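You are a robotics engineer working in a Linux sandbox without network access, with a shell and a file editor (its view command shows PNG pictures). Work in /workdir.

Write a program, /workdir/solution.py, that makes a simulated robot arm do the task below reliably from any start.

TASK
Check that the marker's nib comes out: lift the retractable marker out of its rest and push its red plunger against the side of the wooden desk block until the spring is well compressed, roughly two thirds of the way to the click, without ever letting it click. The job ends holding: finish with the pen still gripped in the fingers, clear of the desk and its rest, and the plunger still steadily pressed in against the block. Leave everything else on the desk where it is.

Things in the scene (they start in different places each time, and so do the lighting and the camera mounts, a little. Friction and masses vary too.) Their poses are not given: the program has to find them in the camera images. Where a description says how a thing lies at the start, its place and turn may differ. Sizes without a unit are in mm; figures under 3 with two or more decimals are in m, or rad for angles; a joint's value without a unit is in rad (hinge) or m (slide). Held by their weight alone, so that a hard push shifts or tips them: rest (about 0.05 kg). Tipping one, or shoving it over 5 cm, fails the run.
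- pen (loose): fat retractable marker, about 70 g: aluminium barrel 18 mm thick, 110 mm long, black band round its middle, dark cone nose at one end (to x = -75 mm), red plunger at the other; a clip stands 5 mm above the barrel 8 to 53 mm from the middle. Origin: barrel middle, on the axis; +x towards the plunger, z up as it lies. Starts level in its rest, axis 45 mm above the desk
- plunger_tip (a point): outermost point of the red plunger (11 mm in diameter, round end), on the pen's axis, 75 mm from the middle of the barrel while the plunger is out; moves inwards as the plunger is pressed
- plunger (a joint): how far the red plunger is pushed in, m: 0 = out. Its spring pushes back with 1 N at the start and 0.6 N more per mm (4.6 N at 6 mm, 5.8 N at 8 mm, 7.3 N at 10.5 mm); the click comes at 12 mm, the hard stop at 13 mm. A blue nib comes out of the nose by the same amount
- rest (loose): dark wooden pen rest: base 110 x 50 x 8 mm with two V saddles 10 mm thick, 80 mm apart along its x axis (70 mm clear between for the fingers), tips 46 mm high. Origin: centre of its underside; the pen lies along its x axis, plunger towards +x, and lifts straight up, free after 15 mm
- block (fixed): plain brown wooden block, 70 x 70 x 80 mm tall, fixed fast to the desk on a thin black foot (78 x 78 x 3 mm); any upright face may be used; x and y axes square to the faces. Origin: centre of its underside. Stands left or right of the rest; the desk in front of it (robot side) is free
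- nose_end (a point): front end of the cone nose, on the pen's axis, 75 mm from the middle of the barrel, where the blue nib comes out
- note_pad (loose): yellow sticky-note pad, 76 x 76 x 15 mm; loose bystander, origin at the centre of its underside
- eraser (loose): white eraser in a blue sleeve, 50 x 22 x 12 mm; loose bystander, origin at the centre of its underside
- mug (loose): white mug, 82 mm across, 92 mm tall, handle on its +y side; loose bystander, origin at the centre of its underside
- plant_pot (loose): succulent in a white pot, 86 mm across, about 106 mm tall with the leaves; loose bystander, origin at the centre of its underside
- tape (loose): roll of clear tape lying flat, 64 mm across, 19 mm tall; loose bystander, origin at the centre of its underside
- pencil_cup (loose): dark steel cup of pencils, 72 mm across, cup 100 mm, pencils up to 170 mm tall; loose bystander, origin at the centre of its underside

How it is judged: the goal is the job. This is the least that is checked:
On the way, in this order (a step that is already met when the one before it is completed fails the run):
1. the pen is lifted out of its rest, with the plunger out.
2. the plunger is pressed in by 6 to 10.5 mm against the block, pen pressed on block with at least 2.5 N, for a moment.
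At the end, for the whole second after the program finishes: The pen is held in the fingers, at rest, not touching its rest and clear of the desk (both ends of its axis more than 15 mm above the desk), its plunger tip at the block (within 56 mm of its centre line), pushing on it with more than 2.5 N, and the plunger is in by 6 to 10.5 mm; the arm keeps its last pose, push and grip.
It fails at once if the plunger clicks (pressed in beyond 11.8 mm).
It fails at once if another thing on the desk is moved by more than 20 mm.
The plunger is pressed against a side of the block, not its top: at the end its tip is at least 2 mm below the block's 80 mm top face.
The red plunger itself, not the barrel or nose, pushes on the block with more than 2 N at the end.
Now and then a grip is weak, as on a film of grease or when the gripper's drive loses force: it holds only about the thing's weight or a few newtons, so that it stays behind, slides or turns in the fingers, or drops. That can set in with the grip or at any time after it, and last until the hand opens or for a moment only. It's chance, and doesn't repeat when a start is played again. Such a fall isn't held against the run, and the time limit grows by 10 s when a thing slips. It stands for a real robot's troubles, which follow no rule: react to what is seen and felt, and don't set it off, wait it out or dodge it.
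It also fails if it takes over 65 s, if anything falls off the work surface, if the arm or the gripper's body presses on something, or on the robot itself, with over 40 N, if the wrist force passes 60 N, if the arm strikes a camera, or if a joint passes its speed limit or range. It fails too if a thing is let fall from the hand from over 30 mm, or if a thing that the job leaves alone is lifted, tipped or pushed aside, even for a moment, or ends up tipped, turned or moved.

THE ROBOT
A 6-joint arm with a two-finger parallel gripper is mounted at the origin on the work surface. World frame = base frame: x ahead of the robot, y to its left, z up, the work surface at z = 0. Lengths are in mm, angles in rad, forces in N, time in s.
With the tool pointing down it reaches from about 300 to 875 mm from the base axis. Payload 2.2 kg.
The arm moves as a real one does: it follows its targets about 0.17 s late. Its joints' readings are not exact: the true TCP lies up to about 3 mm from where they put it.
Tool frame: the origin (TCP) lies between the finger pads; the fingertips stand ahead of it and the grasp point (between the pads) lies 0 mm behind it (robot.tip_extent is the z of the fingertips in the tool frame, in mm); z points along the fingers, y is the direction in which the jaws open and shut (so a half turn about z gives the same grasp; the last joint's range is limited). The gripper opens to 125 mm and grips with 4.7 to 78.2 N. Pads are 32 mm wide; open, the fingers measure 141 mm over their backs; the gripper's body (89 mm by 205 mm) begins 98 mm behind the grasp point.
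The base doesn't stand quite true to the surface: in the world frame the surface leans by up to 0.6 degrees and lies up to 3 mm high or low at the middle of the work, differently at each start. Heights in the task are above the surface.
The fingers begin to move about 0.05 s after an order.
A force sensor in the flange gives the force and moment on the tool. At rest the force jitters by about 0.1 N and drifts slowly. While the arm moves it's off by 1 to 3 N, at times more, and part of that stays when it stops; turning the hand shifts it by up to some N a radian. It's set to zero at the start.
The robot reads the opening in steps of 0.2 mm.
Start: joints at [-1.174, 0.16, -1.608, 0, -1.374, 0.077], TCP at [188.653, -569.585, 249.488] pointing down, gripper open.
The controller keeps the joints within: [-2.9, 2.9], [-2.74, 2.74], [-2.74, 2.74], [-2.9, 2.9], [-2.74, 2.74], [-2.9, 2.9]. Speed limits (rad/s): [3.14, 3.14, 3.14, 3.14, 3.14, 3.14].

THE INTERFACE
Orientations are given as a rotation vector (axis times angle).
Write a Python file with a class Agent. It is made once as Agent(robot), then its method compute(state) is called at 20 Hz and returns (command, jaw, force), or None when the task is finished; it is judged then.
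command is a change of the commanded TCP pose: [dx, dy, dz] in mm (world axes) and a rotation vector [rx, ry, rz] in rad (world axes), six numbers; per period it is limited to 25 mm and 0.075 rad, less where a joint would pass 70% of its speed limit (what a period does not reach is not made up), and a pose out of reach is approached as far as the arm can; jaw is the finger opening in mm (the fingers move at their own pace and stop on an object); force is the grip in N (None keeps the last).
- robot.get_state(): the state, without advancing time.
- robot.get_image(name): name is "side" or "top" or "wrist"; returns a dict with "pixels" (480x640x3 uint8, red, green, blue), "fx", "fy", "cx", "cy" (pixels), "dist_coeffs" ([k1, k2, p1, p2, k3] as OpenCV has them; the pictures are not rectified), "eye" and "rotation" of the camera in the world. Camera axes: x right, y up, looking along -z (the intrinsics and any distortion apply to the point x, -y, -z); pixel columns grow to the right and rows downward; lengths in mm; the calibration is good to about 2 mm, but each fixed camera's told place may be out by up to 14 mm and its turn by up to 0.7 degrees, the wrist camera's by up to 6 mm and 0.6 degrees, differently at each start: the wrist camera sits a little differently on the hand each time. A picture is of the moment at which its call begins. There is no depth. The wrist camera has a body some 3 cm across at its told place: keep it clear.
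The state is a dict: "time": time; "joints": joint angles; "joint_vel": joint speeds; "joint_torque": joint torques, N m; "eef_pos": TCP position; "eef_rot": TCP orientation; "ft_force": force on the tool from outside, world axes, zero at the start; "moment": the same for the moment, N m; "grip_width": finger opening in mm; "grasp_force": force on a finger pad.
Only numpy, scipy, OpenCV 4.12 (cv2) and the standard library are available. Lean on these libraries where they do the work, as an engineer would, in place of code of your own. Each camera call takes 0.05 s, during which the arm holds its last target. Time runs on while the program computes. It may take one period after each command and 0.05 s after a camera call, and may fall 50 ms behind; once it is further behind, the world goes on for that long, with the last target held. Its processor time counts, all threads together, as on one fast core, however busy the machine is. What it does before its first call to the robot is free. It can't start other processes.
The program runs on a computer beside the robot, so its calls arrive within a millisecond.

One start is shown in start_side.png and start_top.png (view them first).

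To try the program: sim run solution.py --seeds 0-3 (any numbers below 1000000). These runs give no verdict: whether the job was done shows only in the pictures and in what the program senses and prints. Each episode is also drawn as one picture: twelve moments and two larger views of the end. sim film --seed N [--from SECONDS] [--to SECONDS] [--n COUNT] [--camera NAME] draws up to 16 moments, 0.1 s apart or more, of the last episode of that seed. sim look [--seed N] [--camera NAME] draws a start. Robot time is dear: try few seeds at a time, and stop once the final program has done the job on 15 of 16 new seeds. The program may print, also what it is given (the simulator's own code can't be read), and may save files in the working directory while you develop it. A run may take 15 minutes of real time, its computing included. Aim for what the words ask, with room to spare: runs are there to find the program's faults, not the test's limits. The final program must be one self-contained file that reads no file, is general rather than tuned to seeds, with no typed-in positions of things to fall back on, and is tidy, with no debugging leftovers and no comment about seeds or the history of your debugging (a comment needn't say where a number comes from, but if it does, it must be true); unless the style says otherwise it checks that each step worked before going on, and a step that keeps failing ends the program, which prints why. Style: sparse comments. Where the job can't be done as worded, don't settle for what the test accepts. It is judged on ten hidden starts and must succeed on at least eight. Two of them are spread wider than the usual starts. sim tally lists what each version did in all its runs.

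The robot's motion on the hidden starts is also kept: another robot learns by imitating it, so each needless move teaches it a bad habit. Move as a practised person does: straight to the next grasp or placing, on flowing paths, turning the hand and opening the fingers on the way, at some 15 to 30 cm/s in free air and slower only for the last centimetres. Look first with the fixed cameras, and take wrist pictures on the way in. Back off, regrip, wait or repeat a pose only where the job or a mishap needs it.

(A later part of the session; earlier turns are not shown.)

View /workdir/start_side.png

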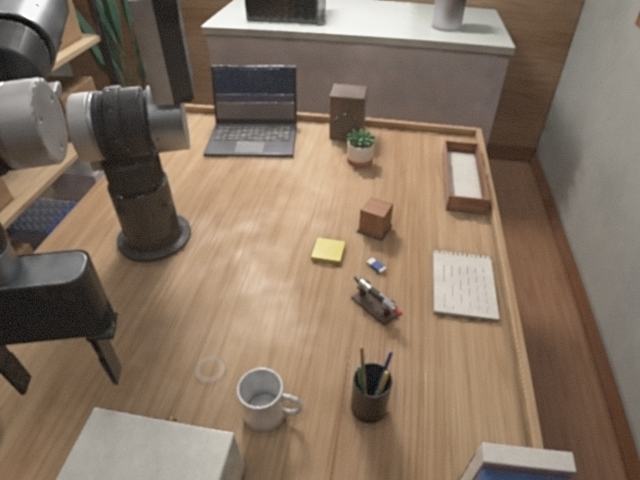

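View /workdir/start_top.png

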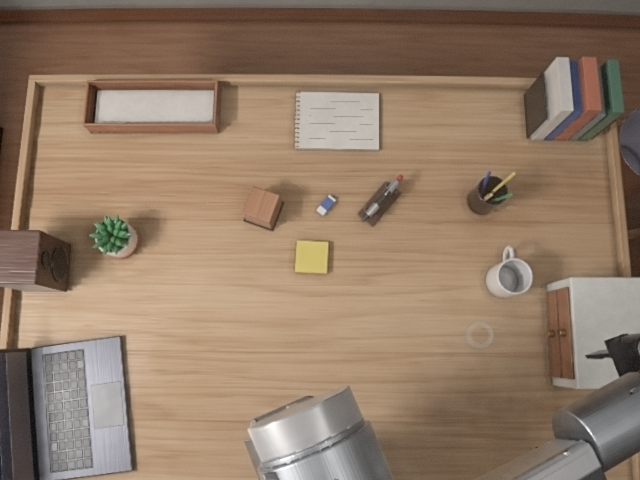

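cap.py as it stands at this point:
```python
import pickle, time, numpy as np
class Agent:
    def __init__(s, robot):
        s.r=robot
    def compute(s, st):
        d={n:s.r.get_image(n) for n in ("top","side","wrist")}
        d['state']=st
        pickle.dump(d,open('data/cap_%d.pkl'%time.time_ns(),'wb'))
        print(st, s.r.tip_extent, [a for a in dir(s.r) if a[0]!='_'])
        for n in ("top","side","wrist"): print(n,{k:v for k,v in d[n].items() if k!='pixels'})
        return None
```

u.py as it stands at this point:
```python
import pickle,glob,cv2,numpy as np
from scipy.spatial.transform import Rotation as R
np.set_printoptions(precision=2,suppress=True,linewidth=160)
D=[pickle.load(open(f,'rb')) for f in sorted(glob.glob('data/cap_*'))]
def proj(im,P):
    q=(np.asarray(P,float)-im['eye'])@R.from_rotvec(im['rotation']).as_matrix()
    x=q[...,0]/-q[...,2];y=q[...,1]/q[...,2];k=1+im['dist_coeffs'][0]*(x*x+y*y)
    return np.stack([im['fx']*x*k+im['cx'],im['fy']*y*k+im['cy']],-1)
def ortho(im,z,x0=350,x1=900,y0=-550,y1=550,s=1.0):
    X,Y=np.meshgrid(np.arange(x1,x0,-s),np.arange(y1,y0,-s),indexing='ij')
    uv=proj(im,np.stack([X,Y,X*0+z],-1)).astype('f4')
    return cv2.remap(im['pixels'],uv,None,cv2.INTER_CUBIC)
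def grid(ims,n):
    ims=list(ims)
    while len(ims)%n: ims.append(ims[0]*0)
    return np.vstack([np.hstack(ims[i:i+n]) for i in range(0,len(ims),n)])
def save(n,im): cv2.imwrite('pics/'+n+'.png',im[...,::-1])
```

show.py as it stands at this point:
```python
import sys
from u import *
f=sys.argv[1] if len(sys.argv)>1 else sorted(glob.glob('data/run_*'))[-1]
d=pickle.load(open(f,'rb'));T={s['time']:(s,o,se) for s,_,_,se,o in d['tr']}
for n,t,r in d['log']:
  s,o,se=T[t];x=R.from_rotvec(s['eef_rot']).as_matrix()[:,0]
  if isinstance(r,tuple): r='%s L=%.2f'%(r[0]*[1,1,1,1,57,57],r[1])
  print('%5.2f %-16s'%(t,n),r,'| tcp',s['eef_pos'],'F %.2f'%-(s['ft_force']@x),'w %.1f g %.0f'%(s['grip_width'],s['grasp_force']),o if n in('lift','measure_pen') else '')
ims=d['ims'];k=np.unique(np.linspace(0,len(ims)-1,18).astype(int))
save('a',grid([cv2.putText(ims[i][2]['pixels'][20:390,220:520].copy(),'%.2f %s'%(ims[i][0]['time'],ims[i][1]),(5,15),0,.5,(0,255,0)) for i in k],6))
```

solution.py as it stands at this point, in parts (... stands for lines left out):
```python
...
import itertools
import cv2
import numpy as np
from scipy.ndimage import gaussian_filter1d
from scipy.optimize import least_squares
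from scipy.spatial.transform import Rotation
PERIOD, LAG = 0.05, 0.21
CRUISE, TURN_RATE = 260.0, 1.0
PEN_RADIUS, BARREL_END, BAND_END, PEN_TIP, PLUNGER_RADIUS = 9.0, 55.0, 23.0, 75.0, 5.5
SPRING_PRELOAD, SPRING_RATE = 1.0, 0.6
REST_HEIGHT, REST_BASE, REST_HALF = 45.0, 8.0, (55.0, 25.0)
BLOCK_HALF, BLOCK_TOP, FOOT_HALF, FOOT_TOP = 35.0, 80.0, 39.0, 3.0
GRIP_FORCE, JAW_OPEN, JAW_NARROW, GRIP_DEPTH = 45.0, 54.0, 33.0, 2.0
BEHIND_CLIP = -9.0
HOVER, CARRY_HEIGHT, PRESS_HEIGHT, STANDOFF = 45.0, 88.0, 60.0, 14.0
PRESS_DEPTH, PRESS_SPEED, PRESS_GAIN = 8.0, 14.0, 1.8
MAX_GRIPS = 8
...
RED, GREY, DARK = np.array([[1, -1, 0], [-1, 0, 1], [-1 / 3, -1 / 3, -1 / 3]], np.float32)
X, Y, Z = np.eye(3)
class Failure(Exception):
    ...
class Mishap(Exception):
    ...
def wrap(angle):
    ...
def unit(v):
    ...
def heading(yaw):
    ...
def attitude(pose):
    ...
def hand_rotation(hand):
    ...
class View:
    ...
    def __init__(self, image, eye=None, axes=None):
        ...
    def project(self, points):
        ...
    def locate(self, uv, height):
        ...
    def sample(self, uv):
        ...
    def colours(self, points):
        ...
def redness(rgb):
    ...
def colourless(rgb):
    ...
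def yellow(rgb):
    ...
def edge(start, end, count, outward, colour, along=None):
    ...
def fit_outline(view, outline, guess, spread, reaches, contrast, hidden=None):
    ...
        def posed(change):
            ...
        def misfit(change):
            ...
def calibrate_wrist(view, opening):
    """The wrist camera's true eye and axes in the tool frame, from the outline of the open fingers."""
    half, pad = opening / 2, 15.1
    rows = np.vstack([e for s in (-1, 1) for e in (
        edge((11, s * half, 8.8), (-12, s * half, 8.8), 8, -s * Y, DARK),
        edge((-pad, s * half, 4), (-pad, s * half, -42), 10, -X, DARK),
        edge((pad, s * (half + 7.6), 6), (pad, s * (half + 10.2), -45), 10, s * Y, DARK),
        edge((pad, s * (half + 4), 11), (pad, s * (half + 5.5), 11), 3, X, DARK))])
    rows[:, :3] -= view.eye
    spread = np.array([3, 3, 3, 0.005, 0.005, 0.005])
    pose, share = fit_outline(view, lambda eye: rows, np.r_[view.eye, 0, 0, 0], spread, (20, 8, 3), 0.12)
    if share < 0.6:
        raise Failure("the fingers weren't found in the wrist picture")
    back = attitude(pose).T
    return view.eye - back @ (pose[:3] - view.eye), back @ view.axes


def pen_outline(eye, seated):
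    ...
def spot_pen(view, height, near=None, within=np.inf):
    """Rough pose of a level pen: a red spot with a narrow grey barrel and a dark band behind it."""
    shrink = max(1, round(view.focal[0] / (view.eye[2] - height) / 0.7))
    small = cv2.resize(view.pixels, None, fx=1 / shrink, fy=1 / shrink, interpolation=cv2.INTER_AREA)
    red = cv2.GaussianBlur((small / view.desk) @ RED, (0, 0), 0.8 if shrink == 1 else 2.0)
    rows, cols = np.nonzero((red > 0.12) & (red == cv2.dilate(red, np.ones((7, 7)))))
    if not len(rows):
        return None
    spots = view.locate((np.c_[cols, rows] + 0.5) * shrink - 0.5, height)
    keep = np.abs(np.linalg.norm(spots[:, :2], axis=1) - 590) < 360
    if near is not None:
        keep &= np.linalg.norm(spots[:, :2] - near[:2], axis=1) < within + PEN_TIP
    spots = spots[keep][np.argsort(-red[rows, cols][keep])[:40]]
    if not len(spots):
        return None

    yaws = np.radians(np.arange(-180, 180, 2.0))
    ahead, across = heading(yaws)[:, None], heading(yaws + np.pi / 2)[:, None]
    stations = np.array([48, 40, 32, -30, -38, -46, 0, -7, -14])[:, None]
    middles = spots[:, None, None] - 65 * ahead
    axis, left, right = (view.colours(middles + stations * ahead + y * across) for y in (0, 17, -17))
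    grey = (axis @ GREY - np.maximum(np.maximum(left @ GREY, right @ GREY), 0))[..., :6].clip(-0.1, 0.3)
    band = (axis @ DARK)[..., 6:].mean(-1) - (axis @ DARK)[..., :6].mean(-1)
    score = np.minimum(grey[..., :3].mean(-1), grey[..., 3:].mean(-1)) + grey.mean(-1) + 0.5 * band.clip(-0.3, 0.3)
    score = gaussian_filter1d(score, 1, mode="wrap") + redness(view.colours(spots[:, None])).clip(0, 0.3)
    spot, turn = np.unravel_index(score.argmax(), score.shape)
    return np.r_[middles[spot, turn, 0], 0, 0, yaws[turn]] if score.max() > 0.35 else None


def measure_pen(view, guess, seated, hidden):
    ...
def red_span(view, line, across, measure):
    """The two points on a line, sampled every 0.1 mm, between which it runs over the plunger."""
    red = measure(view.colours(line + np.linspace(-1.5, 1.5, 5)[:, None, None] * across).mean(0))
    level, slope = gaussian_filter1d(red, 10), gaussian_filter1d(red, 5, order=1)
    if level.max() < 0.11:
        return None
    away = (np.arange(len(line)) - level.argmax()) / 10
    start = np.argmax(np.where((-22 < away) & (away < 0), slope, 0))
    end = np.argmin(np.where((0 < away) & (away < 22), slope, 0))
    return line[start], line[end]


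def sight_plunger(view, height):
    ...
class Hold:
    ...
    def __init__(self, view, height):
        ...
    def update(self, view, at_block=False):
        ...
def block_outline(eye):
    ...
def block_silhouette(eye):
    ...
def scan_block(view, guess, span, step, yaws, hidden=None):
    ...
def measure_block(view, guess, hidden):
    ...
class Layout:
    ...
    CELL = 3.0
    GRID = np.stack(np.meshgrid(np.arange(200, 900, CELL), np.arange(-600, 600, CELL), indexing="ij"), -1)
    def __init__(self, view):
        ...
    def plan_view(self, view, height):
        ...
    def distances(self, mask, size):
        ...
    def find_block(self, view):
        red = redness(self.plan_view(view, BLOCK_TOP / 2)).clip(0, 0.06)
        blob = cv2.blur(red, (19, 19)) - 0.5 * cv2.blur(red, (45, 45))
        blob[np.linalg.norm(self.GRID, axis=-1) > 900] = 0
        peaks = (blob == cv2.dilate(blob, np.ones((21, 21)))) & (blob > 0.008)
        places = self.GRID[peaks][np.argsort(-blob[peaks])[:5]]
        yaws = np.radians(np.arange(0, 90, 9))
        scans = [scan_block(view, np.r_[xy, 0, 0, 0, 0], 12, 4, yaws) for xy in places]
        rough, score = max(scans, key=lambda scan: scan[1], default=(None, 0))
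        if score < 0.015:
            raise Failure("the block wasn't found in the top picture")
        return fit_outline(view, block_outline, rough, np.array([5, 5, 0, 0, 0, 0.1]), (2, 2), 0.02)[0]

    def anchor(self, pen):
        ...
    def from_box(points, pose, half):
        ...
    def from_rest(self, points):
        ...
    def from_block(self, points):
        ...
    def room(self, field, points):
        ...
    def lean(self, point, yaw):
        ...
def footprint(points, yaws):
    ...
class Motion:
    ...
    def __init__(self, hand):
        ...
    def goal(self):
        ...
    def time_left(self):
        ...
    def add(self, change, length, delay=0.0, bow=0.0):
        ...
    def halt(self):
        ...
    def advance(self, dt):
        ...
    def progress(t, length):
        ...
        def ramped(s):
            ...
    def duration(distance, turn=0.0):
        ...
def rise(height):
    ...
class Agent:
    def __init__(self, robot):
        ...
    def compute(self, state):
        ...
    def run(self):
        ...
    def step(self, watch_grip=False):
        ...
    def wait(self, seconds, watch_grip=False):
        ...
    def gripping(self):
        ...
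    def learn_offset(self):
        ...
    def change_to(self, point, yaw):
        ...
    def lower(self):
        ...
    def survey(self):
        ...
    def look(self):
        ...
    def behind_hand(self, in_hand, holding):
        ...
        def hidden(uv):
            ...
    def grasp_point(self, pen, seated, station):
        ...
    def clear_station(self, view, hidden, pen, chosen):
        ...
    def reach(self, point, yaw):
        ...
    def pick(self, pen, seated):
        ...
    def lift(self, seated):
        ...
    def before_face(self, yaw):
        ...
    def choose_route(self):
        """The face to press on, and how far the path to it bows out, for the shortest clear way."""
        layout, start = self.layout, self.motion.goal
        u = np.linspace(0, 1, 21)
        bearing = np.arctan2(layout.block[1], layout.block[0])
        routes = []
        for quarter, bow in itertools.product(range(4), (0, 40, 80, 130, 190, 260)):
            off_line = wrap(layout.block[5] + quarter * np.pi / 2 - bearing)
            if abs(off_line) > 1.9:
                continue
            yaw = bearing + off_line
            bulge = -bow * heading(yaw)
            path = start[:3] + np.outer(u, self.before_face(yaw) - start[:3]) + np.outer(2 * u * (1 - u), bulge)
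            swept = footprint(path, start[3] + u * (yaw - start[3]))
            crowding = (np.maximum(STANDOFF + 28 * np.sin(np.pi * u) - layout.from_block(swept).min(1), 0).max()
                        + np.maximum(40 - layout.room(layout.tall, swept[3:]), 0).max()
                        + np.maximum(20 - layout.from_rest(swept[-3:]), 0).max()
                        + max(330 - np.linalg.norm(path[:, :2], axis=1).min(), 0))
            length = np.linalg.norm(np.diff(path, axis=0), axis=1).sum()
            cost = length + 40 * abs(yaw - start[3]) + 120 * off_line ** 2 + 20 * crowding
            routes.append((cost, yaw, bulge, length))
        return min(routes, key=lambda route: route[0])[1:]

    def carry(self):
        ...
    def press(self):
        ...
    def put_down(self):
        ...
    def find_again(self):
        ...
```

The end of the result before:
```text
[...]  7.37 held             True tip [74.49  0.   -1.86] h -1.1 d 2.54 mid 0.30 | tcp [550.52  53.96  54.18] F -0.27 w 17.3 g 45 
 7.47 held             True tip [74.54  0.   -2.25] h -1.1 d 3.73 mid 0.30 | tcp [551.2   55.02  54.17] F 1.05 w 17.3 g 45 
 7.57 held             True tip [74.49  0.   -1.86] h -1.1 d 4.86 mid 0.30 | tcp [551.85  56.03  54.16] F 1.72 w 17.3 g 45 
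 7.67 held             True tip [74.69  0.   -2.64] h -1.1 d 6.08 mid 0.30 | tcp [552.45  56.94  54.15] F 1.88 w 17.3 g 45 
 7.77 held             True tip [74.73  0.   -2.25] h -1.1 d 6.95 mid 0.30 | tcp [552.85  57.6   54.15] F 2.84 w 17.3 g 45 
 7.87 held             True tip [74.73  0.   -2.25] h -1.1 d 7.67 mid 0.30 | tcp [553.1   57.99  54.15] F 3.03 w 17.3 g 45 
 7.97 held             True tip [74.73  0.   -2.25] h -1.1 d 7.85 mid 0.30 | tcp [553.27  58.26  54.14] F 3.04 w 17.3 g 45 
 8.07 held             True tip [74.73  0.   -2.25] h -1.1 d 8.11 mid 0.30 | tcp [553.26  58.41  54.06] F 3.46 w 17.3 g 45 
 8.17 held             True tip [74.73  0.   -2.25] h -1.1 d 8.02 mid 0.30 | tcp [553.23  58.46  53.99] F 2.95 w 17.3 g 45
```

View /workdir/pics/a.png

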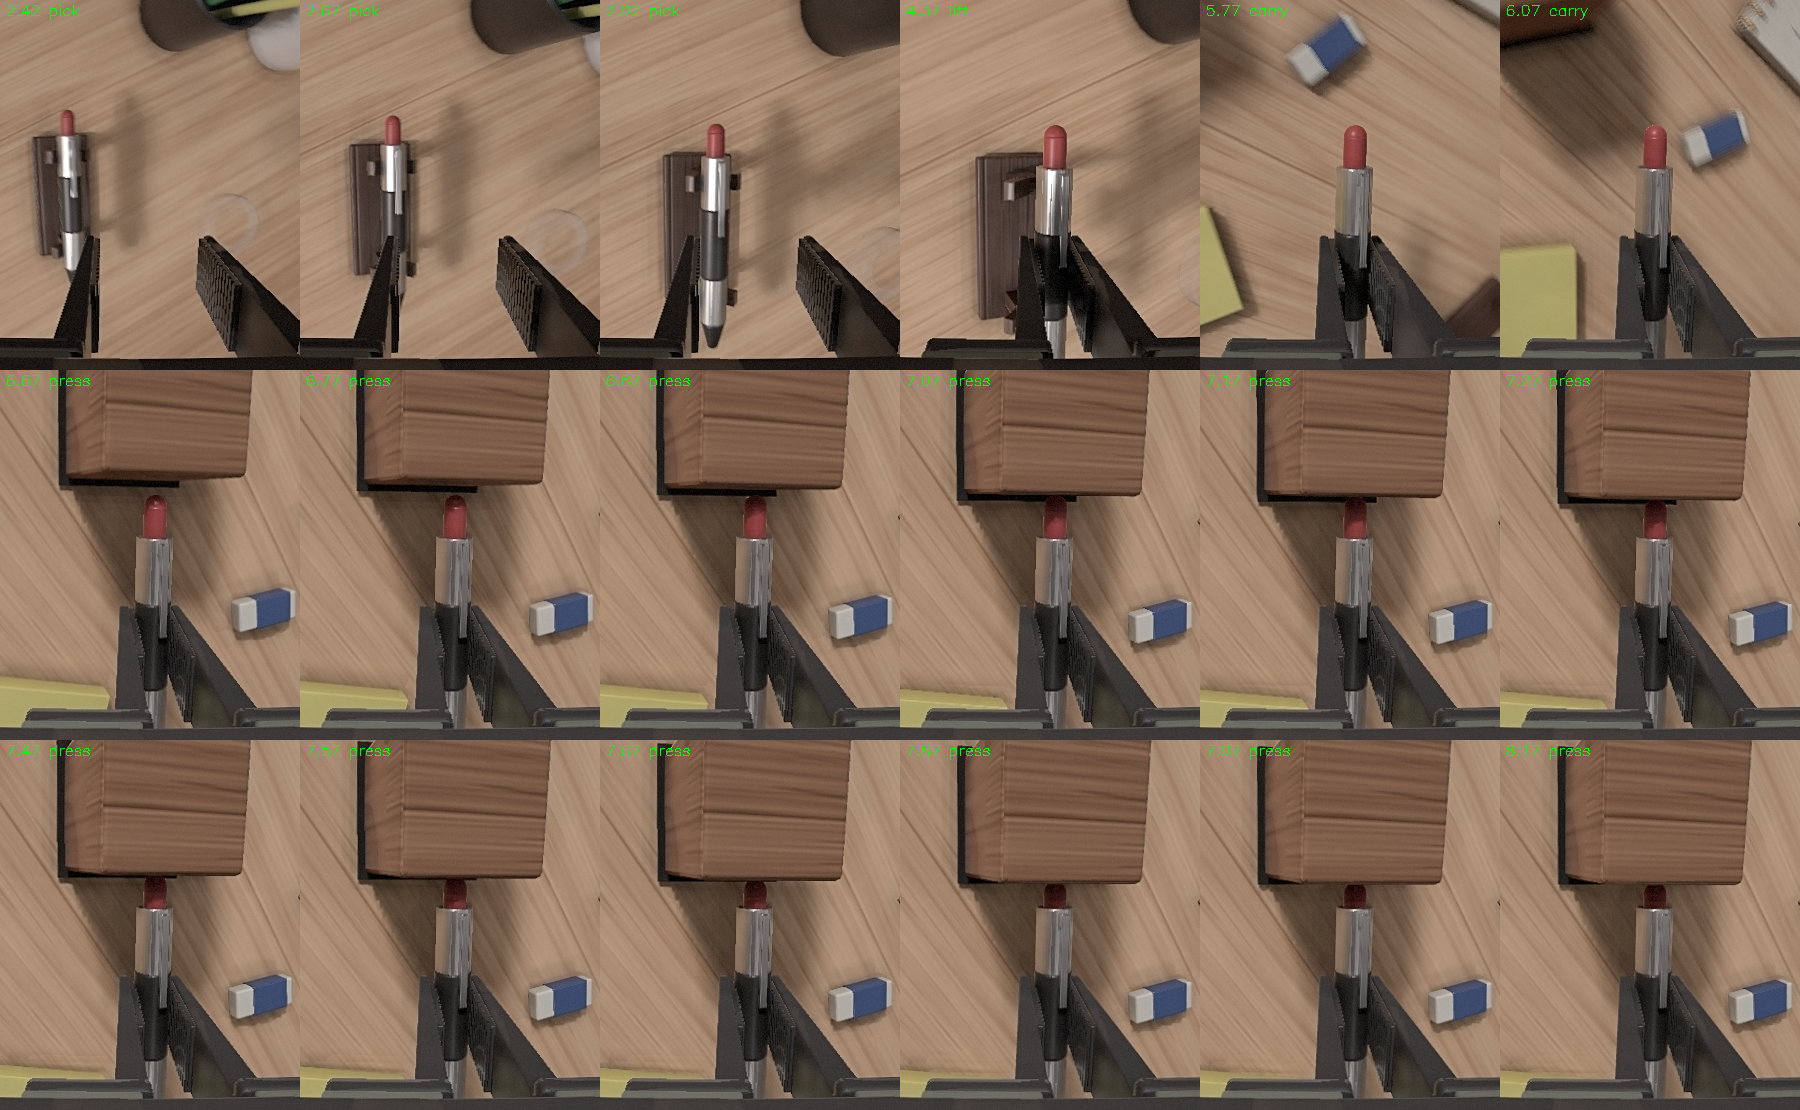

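```bash
cd /workdir; sim run cap.py --seeds 100-139 | grep -c ": ran"; cat > t7.py <<'E'
from u import *
import solution as S,types
src=open('solution.py').read().replace("    spot, turn = np.unravel","    M['pen']=score.max();M['pen2']=np.r_[score.max(1)[np.linalg.norm(spots-spots[score.max(1).argmax()],axis=1)>30],0].max()\n    spot, turn = np.unravel").replace("        if score < 0.015","        M['blk']=score;M['blk2']=sorted([0]+[s[1] for s in scans])[-2]\n        if score < 0.015").replace("    if level.max() < 0.11","    M.setdefault(measure.__name__,[]).append(level.max())\n    if level.max() < 0.11").replace("    if share < 0.6:","    M['cal']=share\n    if share < 0.6:").replace("routes.append((cost, yaw, bulge, length))","routes.append((cost, yaw, bulge, length, crowding, swept))")
S=types.ModuleType('S');S.M=M={};exec(src,S.__dict__)
o=[]
for i,d in enumerate(D):
  r=types.SimpleNamespace(get_image=lambda n:d[n],get_state=lambda:d['state'],tip_extent=11)
  A=S.Agent(r)
  try:A.survey()
  except S.Failure as f: print(i,f,M);continue
  L=A.layout;A.hold=types.SimpleNamespace(tip=np.array([75,0,-2]));A.motion=S.Motion(np.r_[L.rest[:2],88,L.rest[5],0])
  yaw,b,l,c,sw=A.choose_route()
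  print(i,'cal %.2f pen %.2f/%.2f blk %.3f/%.3f'%tuple(M[k] for k in('cal','pen','pen2','blk','blk2')),L.rest[[0,1,5]],L.block[:2],'yaw %.2f bow %d len %d crowd %.0f lean %.2f %.2f'%(yaw,np.linalg.norm(b),l,c,L.lean(L.rest[:3],L.rest[5]),L.lean(A.before_face(yaw),yaw)))
  v=S.View(d['top']);im=v.pixels.copy()
  for k in sw[::4]: p=np.int32(v.project(k));cv2.line(im,p[0],p[6],(0,255,0));cv2.circle(im,p[6],1,(255,0,0),-1)
  o.append(im[110:360,110:530])
save('a',grid(o[24:44],4));save('b',grid(o[44:],4))
for fn in sorted(glob.glob('data/run_*')):
  d=pickle.load(open(fn,'rb'));M.clear()
  for st,ph,im,eye,ax in d['ims']:
    if ph in('press','carry'): S.sight_plunger(S.View(im,*d['mount']),0)
  print({k:round(float(min(v)),2) for k,v in M.items()},end=' ')
E
python3 t7.py
```

View /workdir/pics/a.png

View /workdir/pics/b.png

```text
40
0 cal 1.00 pen 0.86/0.10 blk 0.046/0.014 [520.44 341.57   0.21] [ 519.05 -277.31] yaw -1.13 bow 0 len 510 crowd 0 lean 0.00 0.00
1 cal 1.00 pen 0.88/0.20 blk 0.036/0.012 [559.92 -58.6    0.59] [580.08 254.16] yaw 0.99 bow 0 len 216 crowd 0 lean -0.00 0.00
2 cal 1.00 pen 0.74/0.17 blk 0.036/0.019 [560.83 145.44  -0.7 ] [ 637.1  -259.99] yaw -1.26 bow 0 len 291 crowd 0 lean 0.00 -0.00
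3 cal 1.00 pen 0.86/0.31 blk 0.035/0.013 [ 549.37 -274.27   -0.59] [607.08 265.45] yaw 0.08 bow 80 len 543 crowd 0 lean -0.00 0.00
4 cal 1.00 pen 0.84/0.09 blk 0.030/0.013 [ 625.16 -124.69   -0.49] [616.22 153.36] yaw -0.01 bow 130 len 339 crowd 0 lean -0.00 0.00
5 cal 1.00 pen 0.79/0.27 blk 0.027/0.013 [535.66 325.79  -0.7 ] [ 660.71 -236.67] yaw -1.39 bow 0 len 453 crowd 0 lean 0.00 -0.00
6 cal 1.00 pen 0.90/0.00 blk 0.032/0.013 [655.27 133.1    0.1 ] [ 564.03 -231.68] yaw -0.11 bow 189 len 458 crowd 0 lean 0.00 -0.00
7 cal 1.00 pen 0.81/0.32 blk 0.030/0.012 [ 592.7  -112.34   -0.17] [501.03 212.48] yaw 0.28 bow 130 len 386 crowd 0 lean -0.00 0.00
8 cal 1.00 pen 0.94/0.00 blk 0.033/0.020 [ 656.4  -195.58    0.  ] [548.38 271.4 ] yaw 1.54 bow 190 len 377 crowd 0 lean -0.00 0.00
9 cal 1.00 pen 0.83/0.00 blk 0.028/0.010 [598.5  223.02   0.24] [ 531.86 -212.63] yaw -1.30 bow 0 len 332 crowd 0 lean 0.00 0.00
10 cal 1.00 pen 0.88/0.17 blk 0.041/0.011 [ 473.15 -249.85   -0.42] [593.6  143.38] yaw 0.97 bow 0 len 296 crowd 0 lean -0.00 -0.00
11 cal 1.00 pen 0.87/0.30 blk 0.030/0.011 [ 571.6  -139.24    0.14] [667.35  82.2 ] yaw 1.05 bow 0 len 122 crowd 3 lean -0.00 -0.00
12 cal 1.00 pen 0.84/0.25 blk 0.033/0.011 [508.2  346.9   -0.28] [ 595.43 -168.49] yaw -0.10 bow 40 len 507 crowd 0 lean 0.00 -0.00
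13 cal 1.00 pen 0.86/0.00 blk 0.026/0.011 [641.44 184.61  -0.66] [ 638.37 -210.19] yaw -0.25 bow 80 len 395 crowd 0 lean -0.00 -0.00
14 cal 1.00 pen 0.82/0.22 blk 0.036/0.013 [595.57  69.9    0.66] [ 578.56 -220.09] yaw -0.37 bow 80 len 295 crowd 0 lean -0.00 -0.00
15 cal 1.00 pen 0.90/0.16 blk 0.040/0.013 [579.33  85.25   0.35] [ 588.28 -180.08] yaw -1.23 bow 0 len 154 crowd 0 lean -0.00 -0.00
16 cal 1.00 pen 0.84/0.00 blk 0.028/0.011 [ 612.25 -110.09    0.17] [562.43 176.52] yaw 1.05 bow 0 len 212 crowd 0 lean -0.00 -0.00
17 cal 1.00 pen 0.90/0.00 blk 0.017/0.009 [ 603.9  -178.89    0.31] [630.25 242.6 ] yaw 1.47 bow 130 len 300 crowd 0 lean -0.00 -0.00
18 cal 1.00 pen 0.87/0.00 blk 0.025/0.019 [555.35  65.67   0.17] [ 571.26 -238.3 ] yaw -0.31 bow 80 len 300 crowd 0 lean -0.00 -0.00
19 cal 1.00 pen 0.88/0.20 blk 0.034/0.011 [505.58 109.21  -0.38] [ 621.45 -235.37] yaw -0.08 bow 40 len 338 crowd 0 lean 0.00 -0.00
20 cal 1.00 pen 0.81/0.18 blk 0.031/0.013 [534.59 153.01   0.17] [529.96 -96.01] yaw -0.32 bow 80 len 260 crowd 0 lean -0.00 -0.00
21 cal 1.00 pen 0.76/0.28 blk 0.026/0.011 [ 531.25 -241.57   -1.05] [621.63 309.2 ] yaw 1.44 bow 0 len 435 crowd 0 lean -0.00 -0.00
22 cal 1.00 pen 0.91/0.11 blk 0.028/0.012 [ 590.63 -182.38   -0.03] [593.19 263.2 ] yaw 1.11 bow 0 len 339 crowd 0 lean -0.00 0.00
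23 cal 1.00 pen 0.89/0.21 blk 0.037/0.014 [605.68  84.23   0.42] [662.03 -28.86] yaw 0.64 bow 260 len 320 crowd 0 lean -0.00 -0.00
24 cal 1.00 pen 0.75/0.27 blk 0.037/0.012 [569.64 212.04  -0.45] [ 499.6  -230.33] yaw -1.37 bow 0 len 335 crowd 0 lean 0.00 0.00
25 cal 1.00 pen 0.87/0.11 blk 0.045/0.012 [ 613.27 -150.28    0.21] [555.05 224.24] yaw 0.27 bow 130 len 412 crowd 0 lean -0.00 -0.00
26 cal 1.00 pen 0.91/0.17 blk 0.030/0.013 [523.63  66.32   0.24] [640.96 -94.88] yaw 0.07 bow 80 len 194 crowd 0 lean -0.00 -0.00
27 cal 1.00 pen 0.87/0.00 blk 0.020/0.015 [ 566.39 -184.43    0.52] [659.95 104.26] yaw 1.27 bow 0 len 181 crowd 0 lean -0.00 -0.00
28 cal 1.00 pen 0.89/0.19 blk 0.044/0.013 [577.16 -68.99   0.14] [528.86 263.84] yaw 0.21 bow 130 len 379 crowd 0 lean -0.00 0.00
29 cal 1.00 pen 0.88/0.15 blk 0.044/0.017 [ 613.85 -243.41    0.98] [606.5  152.03] yaw 1.46 bow 0 len 274 crowd 0 lean -0.00 -0.00
30 cal 1.00 pen 0.88/0.29 blk 0.037/0.012 [ 623.26 -223.12    0.17] [593.  367.3] yaw 0.26 bow 80 len 586 crowd 0 lean -0.00 0.00
31 cal 1.00 pen 0.87/0.19 blk 0.033/0.012 [624.42 121.7   -0.28] [ 596.55 -153.95] yaw -1.10 bow 0 len 187 crowd 0 lean -0.00 -0.00
32 cal 1.00 pen 0.92/0.00 blk 0.032/0.019 [ 503.38 -281.69    0.03] [603.5  150.58] yaw 1.28 bow 0 len 321 crowd 0 lean -0.00 -0.00
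33 cal 1.00 pen 0.85/0.11 blk 0.041/0.015 [503.93 251.43   0.35] [ 541.38 -199.72] yaw -1.27 bow 0 len 334 crowd 0 lean 0.00 0.00
34 cal 1.00 pen 0.86/0.33 blk 0.033/0.012 [570.15 229.7    0.31] [ 470.52 -235.59] yaw -1.58 bow 0 len 356 crowd 0 lean 0.00 0.00
35 cal 1.00 pen 0.91/0.27 blk 0.039/0.022 [ 571.4  -325.56    0.63] [674.65 103.33] yaw 0.30 bow 0 len 393 crowd 0 lean -0.30 -0.00
36 cal 1.00 pen 0.92/0.24 blk 0.022/0.010 [ 589.27 -198.49   -0.42] [640.05 210.43] yaw 1.10 bow 0 len 299 crowd 0 lean -0.00 -0.00
37 cal 1.00 pen 0.79/0.16 blk 0.036/0.012 [ 561.54 -172.12   -0.52] [488.7  244.31] yaw 1.55 bow 0 len 303 crowd 0 lean -0.00 -0.00
38 cal 1.00 pen 0.89/0.26 blk 0.026/0.017 [605.03 105.13   0.14] [ 605.3  -226.88] yaw -0.05 bow 130 len 377 crowd 0 lean -0.00 -0.00
39 cal 1.00 pen 0.91/0.23 blk 0.034/0.013 [591.85  90.28  -0.52] [ 551.57 -257.11] yaw -1.36 bow 0 len 237 crowd 0 lean -0.00 0.00
40 cal 1.00 pen 0.84/0.19 blk 0.041/0.013 [ 551.99 -104.17    0.17] [528.87 332.77] yaw 0.40 bow 40 len 416 crowd 0 lean -0.00 -0.00
41 cal 1.00 pen 0.89/0.25 blk 0.031/0.012 [621.2  -91.75  -0.35] [559.91 265.7 ] yaw 1.36 bow 0 len 253 crowd 0 lean -0.00 -0.00
42 cal 1.00 pen 0.90/0.20 blk 0.040/0.021 [ 542.72 -231.99   -0.94] [653.97 148.79] yaw -0.10 bow 80 len 404 crowd 0 lean -0.00 -0.00
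43 cal 0.98 pen 0.90/0.33 blk 0.029/0.014 [571.43 145.92   0.8 ] [ 582.8  -145.46] yaw -0.46 bow 40 len 262 crowd 0 lean 0.00 -0.00
44 cal 1.00 pen 0.88/0.14 blk 0.039/0.020 [ 599.03 -233.56   -0.35] [546.6  209.73] yaw 0.46 bow 40 len 425 crowd 0 lean -0.00 0.00
45 cal 1.00 pen 0.89/0.04 blk 0.038/0.012 [507.23 -49.95   0.03] [572.91  88.81] yaw -0.17 bow 130 len 218 crowd 0 lean -0.00 0.00
46 cal 1.00 pen 0.90/0.20 blk 0.041/0.012 [537.85 150.88  -0.28] [ 514.26 -199.45] yaw -0.78 bow 0 len 287 crowd 0 lean -0.00 -0.00
47 cal 1.00 pen 0.78/0.00 blk 0.030/0.020 [ 614.3  -143.17   -0.28] [514.72 148.6 ] yaw 0.15 bow 190 len 403 crowd 0 lean -0.00 0.00
48 cal 1.00 pen 0.90/0.15 blk 0.035/0.011 [672.78 191.64   0.38] [ 540.64 -213.5 ] yaw -1.33 bow 0 len 329 crowd 0 lean 0.00 0.00
49 cal 1.00 pen 0.80/0.00 blk 0.026/0.012 [ 550.87 -119.48    0.49] [628.06 176.1 ] yaw -0.04 bow 80 len 318 crowd 1 lean -0.00 0.00
50 cal 1.00 pen 0.92/0.26 blk 0.037/0.013 [ 558.51 -216.42    0.21] [639.91 133.33] yaw 0.39 bow 0 len 305 crowd 0 lean -0.00 0.00
51 cal 1.00 pen 0.81/0.00 blk 0.022/0.010 [460.25 -44.03   0.98] [634.04 281.93] yaw 0.07 bow 40 len 325 crowd 0 lean -0.00 0.00
52 cal 1.00 pen 0.90/0.21 blk 0.034/0.012 [583.7  239.56   0.63] [ 538.13 -259.99] yaw -1.52 bow 0 len 380 crowd 0 lean 0.00 0.00
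53 cal 1.00 pen 0.93/0.39 blk 0.028/0.012 [538.65  66.13  -0.21] [ 570.84 -286.64] yaw -0.37 bow 40 len 324 crowd 0 lean -0.00 -0.00
54 cal 1.00 pen 0.86/0.26 blk 0.040/0.013 [518.6  227.72   0.03] [ 563.82 -199.72] yaw -1.24 bow 0 len 311 crowd 0 lean 0.00 0.00
55 cal 1.00 pen 0.90/0.27 blk 0.047/0.015 [ 555.79 -145.76    0.1 ] [630.51 193.6 ] yaw 1.12 bow 0 len 230 crowd 0 lean -0.00 -0.00
56 cal 1.00 pen 0.87/0.16 blk 0.039/0.013 [497.06 245.43   0.56] [ 578.32 -175.9 ] yaw 0.01 bow 80 len 435 crowd 0 lean 0.00 -0.00
57 cal 1.00 pen 0.85/0.19 blk 0.036/0.013 [ 559.55 -256.87    0.35] [668.49 129.38] yaw 0.32 bow 0 len 349 crowd 0 lean -0.00 0.00
58 cal 1.00 pen 0.86/0.16 blk 0.027/0.019 [645.18 160.69  -0.14] [548.12 -92.99] yaw -0.88 bow 40 len 242 crowd 0 lean 0.00 -0.00
59 cal 1.00 pen 0.91/0.00 blk 0.024/0.016 [ 477.36 -321.94   -0.52] [677.21  93.86] yaw 0.52 bow 0 len 367 crowd 0 lean -0.00 -0.00
60 cal 1.00 pen 0.92/0.34 blk 0.040/0.013 [559.67 -54.56  -0.03] [619.48 162.44] yaw -0.37 bow 190 len 331 crowd 0 lean -0.00 0.00
61 cal 1.00 pen 0.81/0.07 blk 0.035/0.012 [ 582.16 -284.21   -0.38] [570.55 202.39] yaw 0.29 bow 40 len 472 crowd 0 lean -0.00 0.00
62 cal 1.00 pen 0.84/0.23 blk 0.039/0.013 [ 574.87 -162.9    -0.17] [540.2  150.15] yaw 1.39 bow 0 len 201 crowd 0 lean -0.00 -0.00
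63 cal 1.00 pen 0.85/0.10 blk 0.026/0.020 [ 579.07 -270.03   -0.24] [605.31 147.1 ] yaw -0.15 bow 130 len 468 crowd 0 lean -0.05 0.00
{'redness': 0.25, '<lambda>': 0.21} {'redness': 0.24, '<lambda>': 0.25} {'redness': 0.26, '<lambda>': 0.24} {'redness': 0.28, '<lambda>': 0.41} {'redness': 0.2, '<lambda>': 0.3} {} {'redness': 0.22, '<lambda>': 0.31} {'redness': 0.27, '<lambda>': 0.37} {'redness': 0.27, '<lambda>': 0.15} {} {'redness': 0.25, '<lambda>': 0.35} {'redness': 0.25, '<lambda>': 0.36} {'redness': 0.17, '<lambda>': 0.26} {'redness': 0.24, '<lambda>': 0.29} {'redness': 0.24, '<lambda>': 0.17}
```

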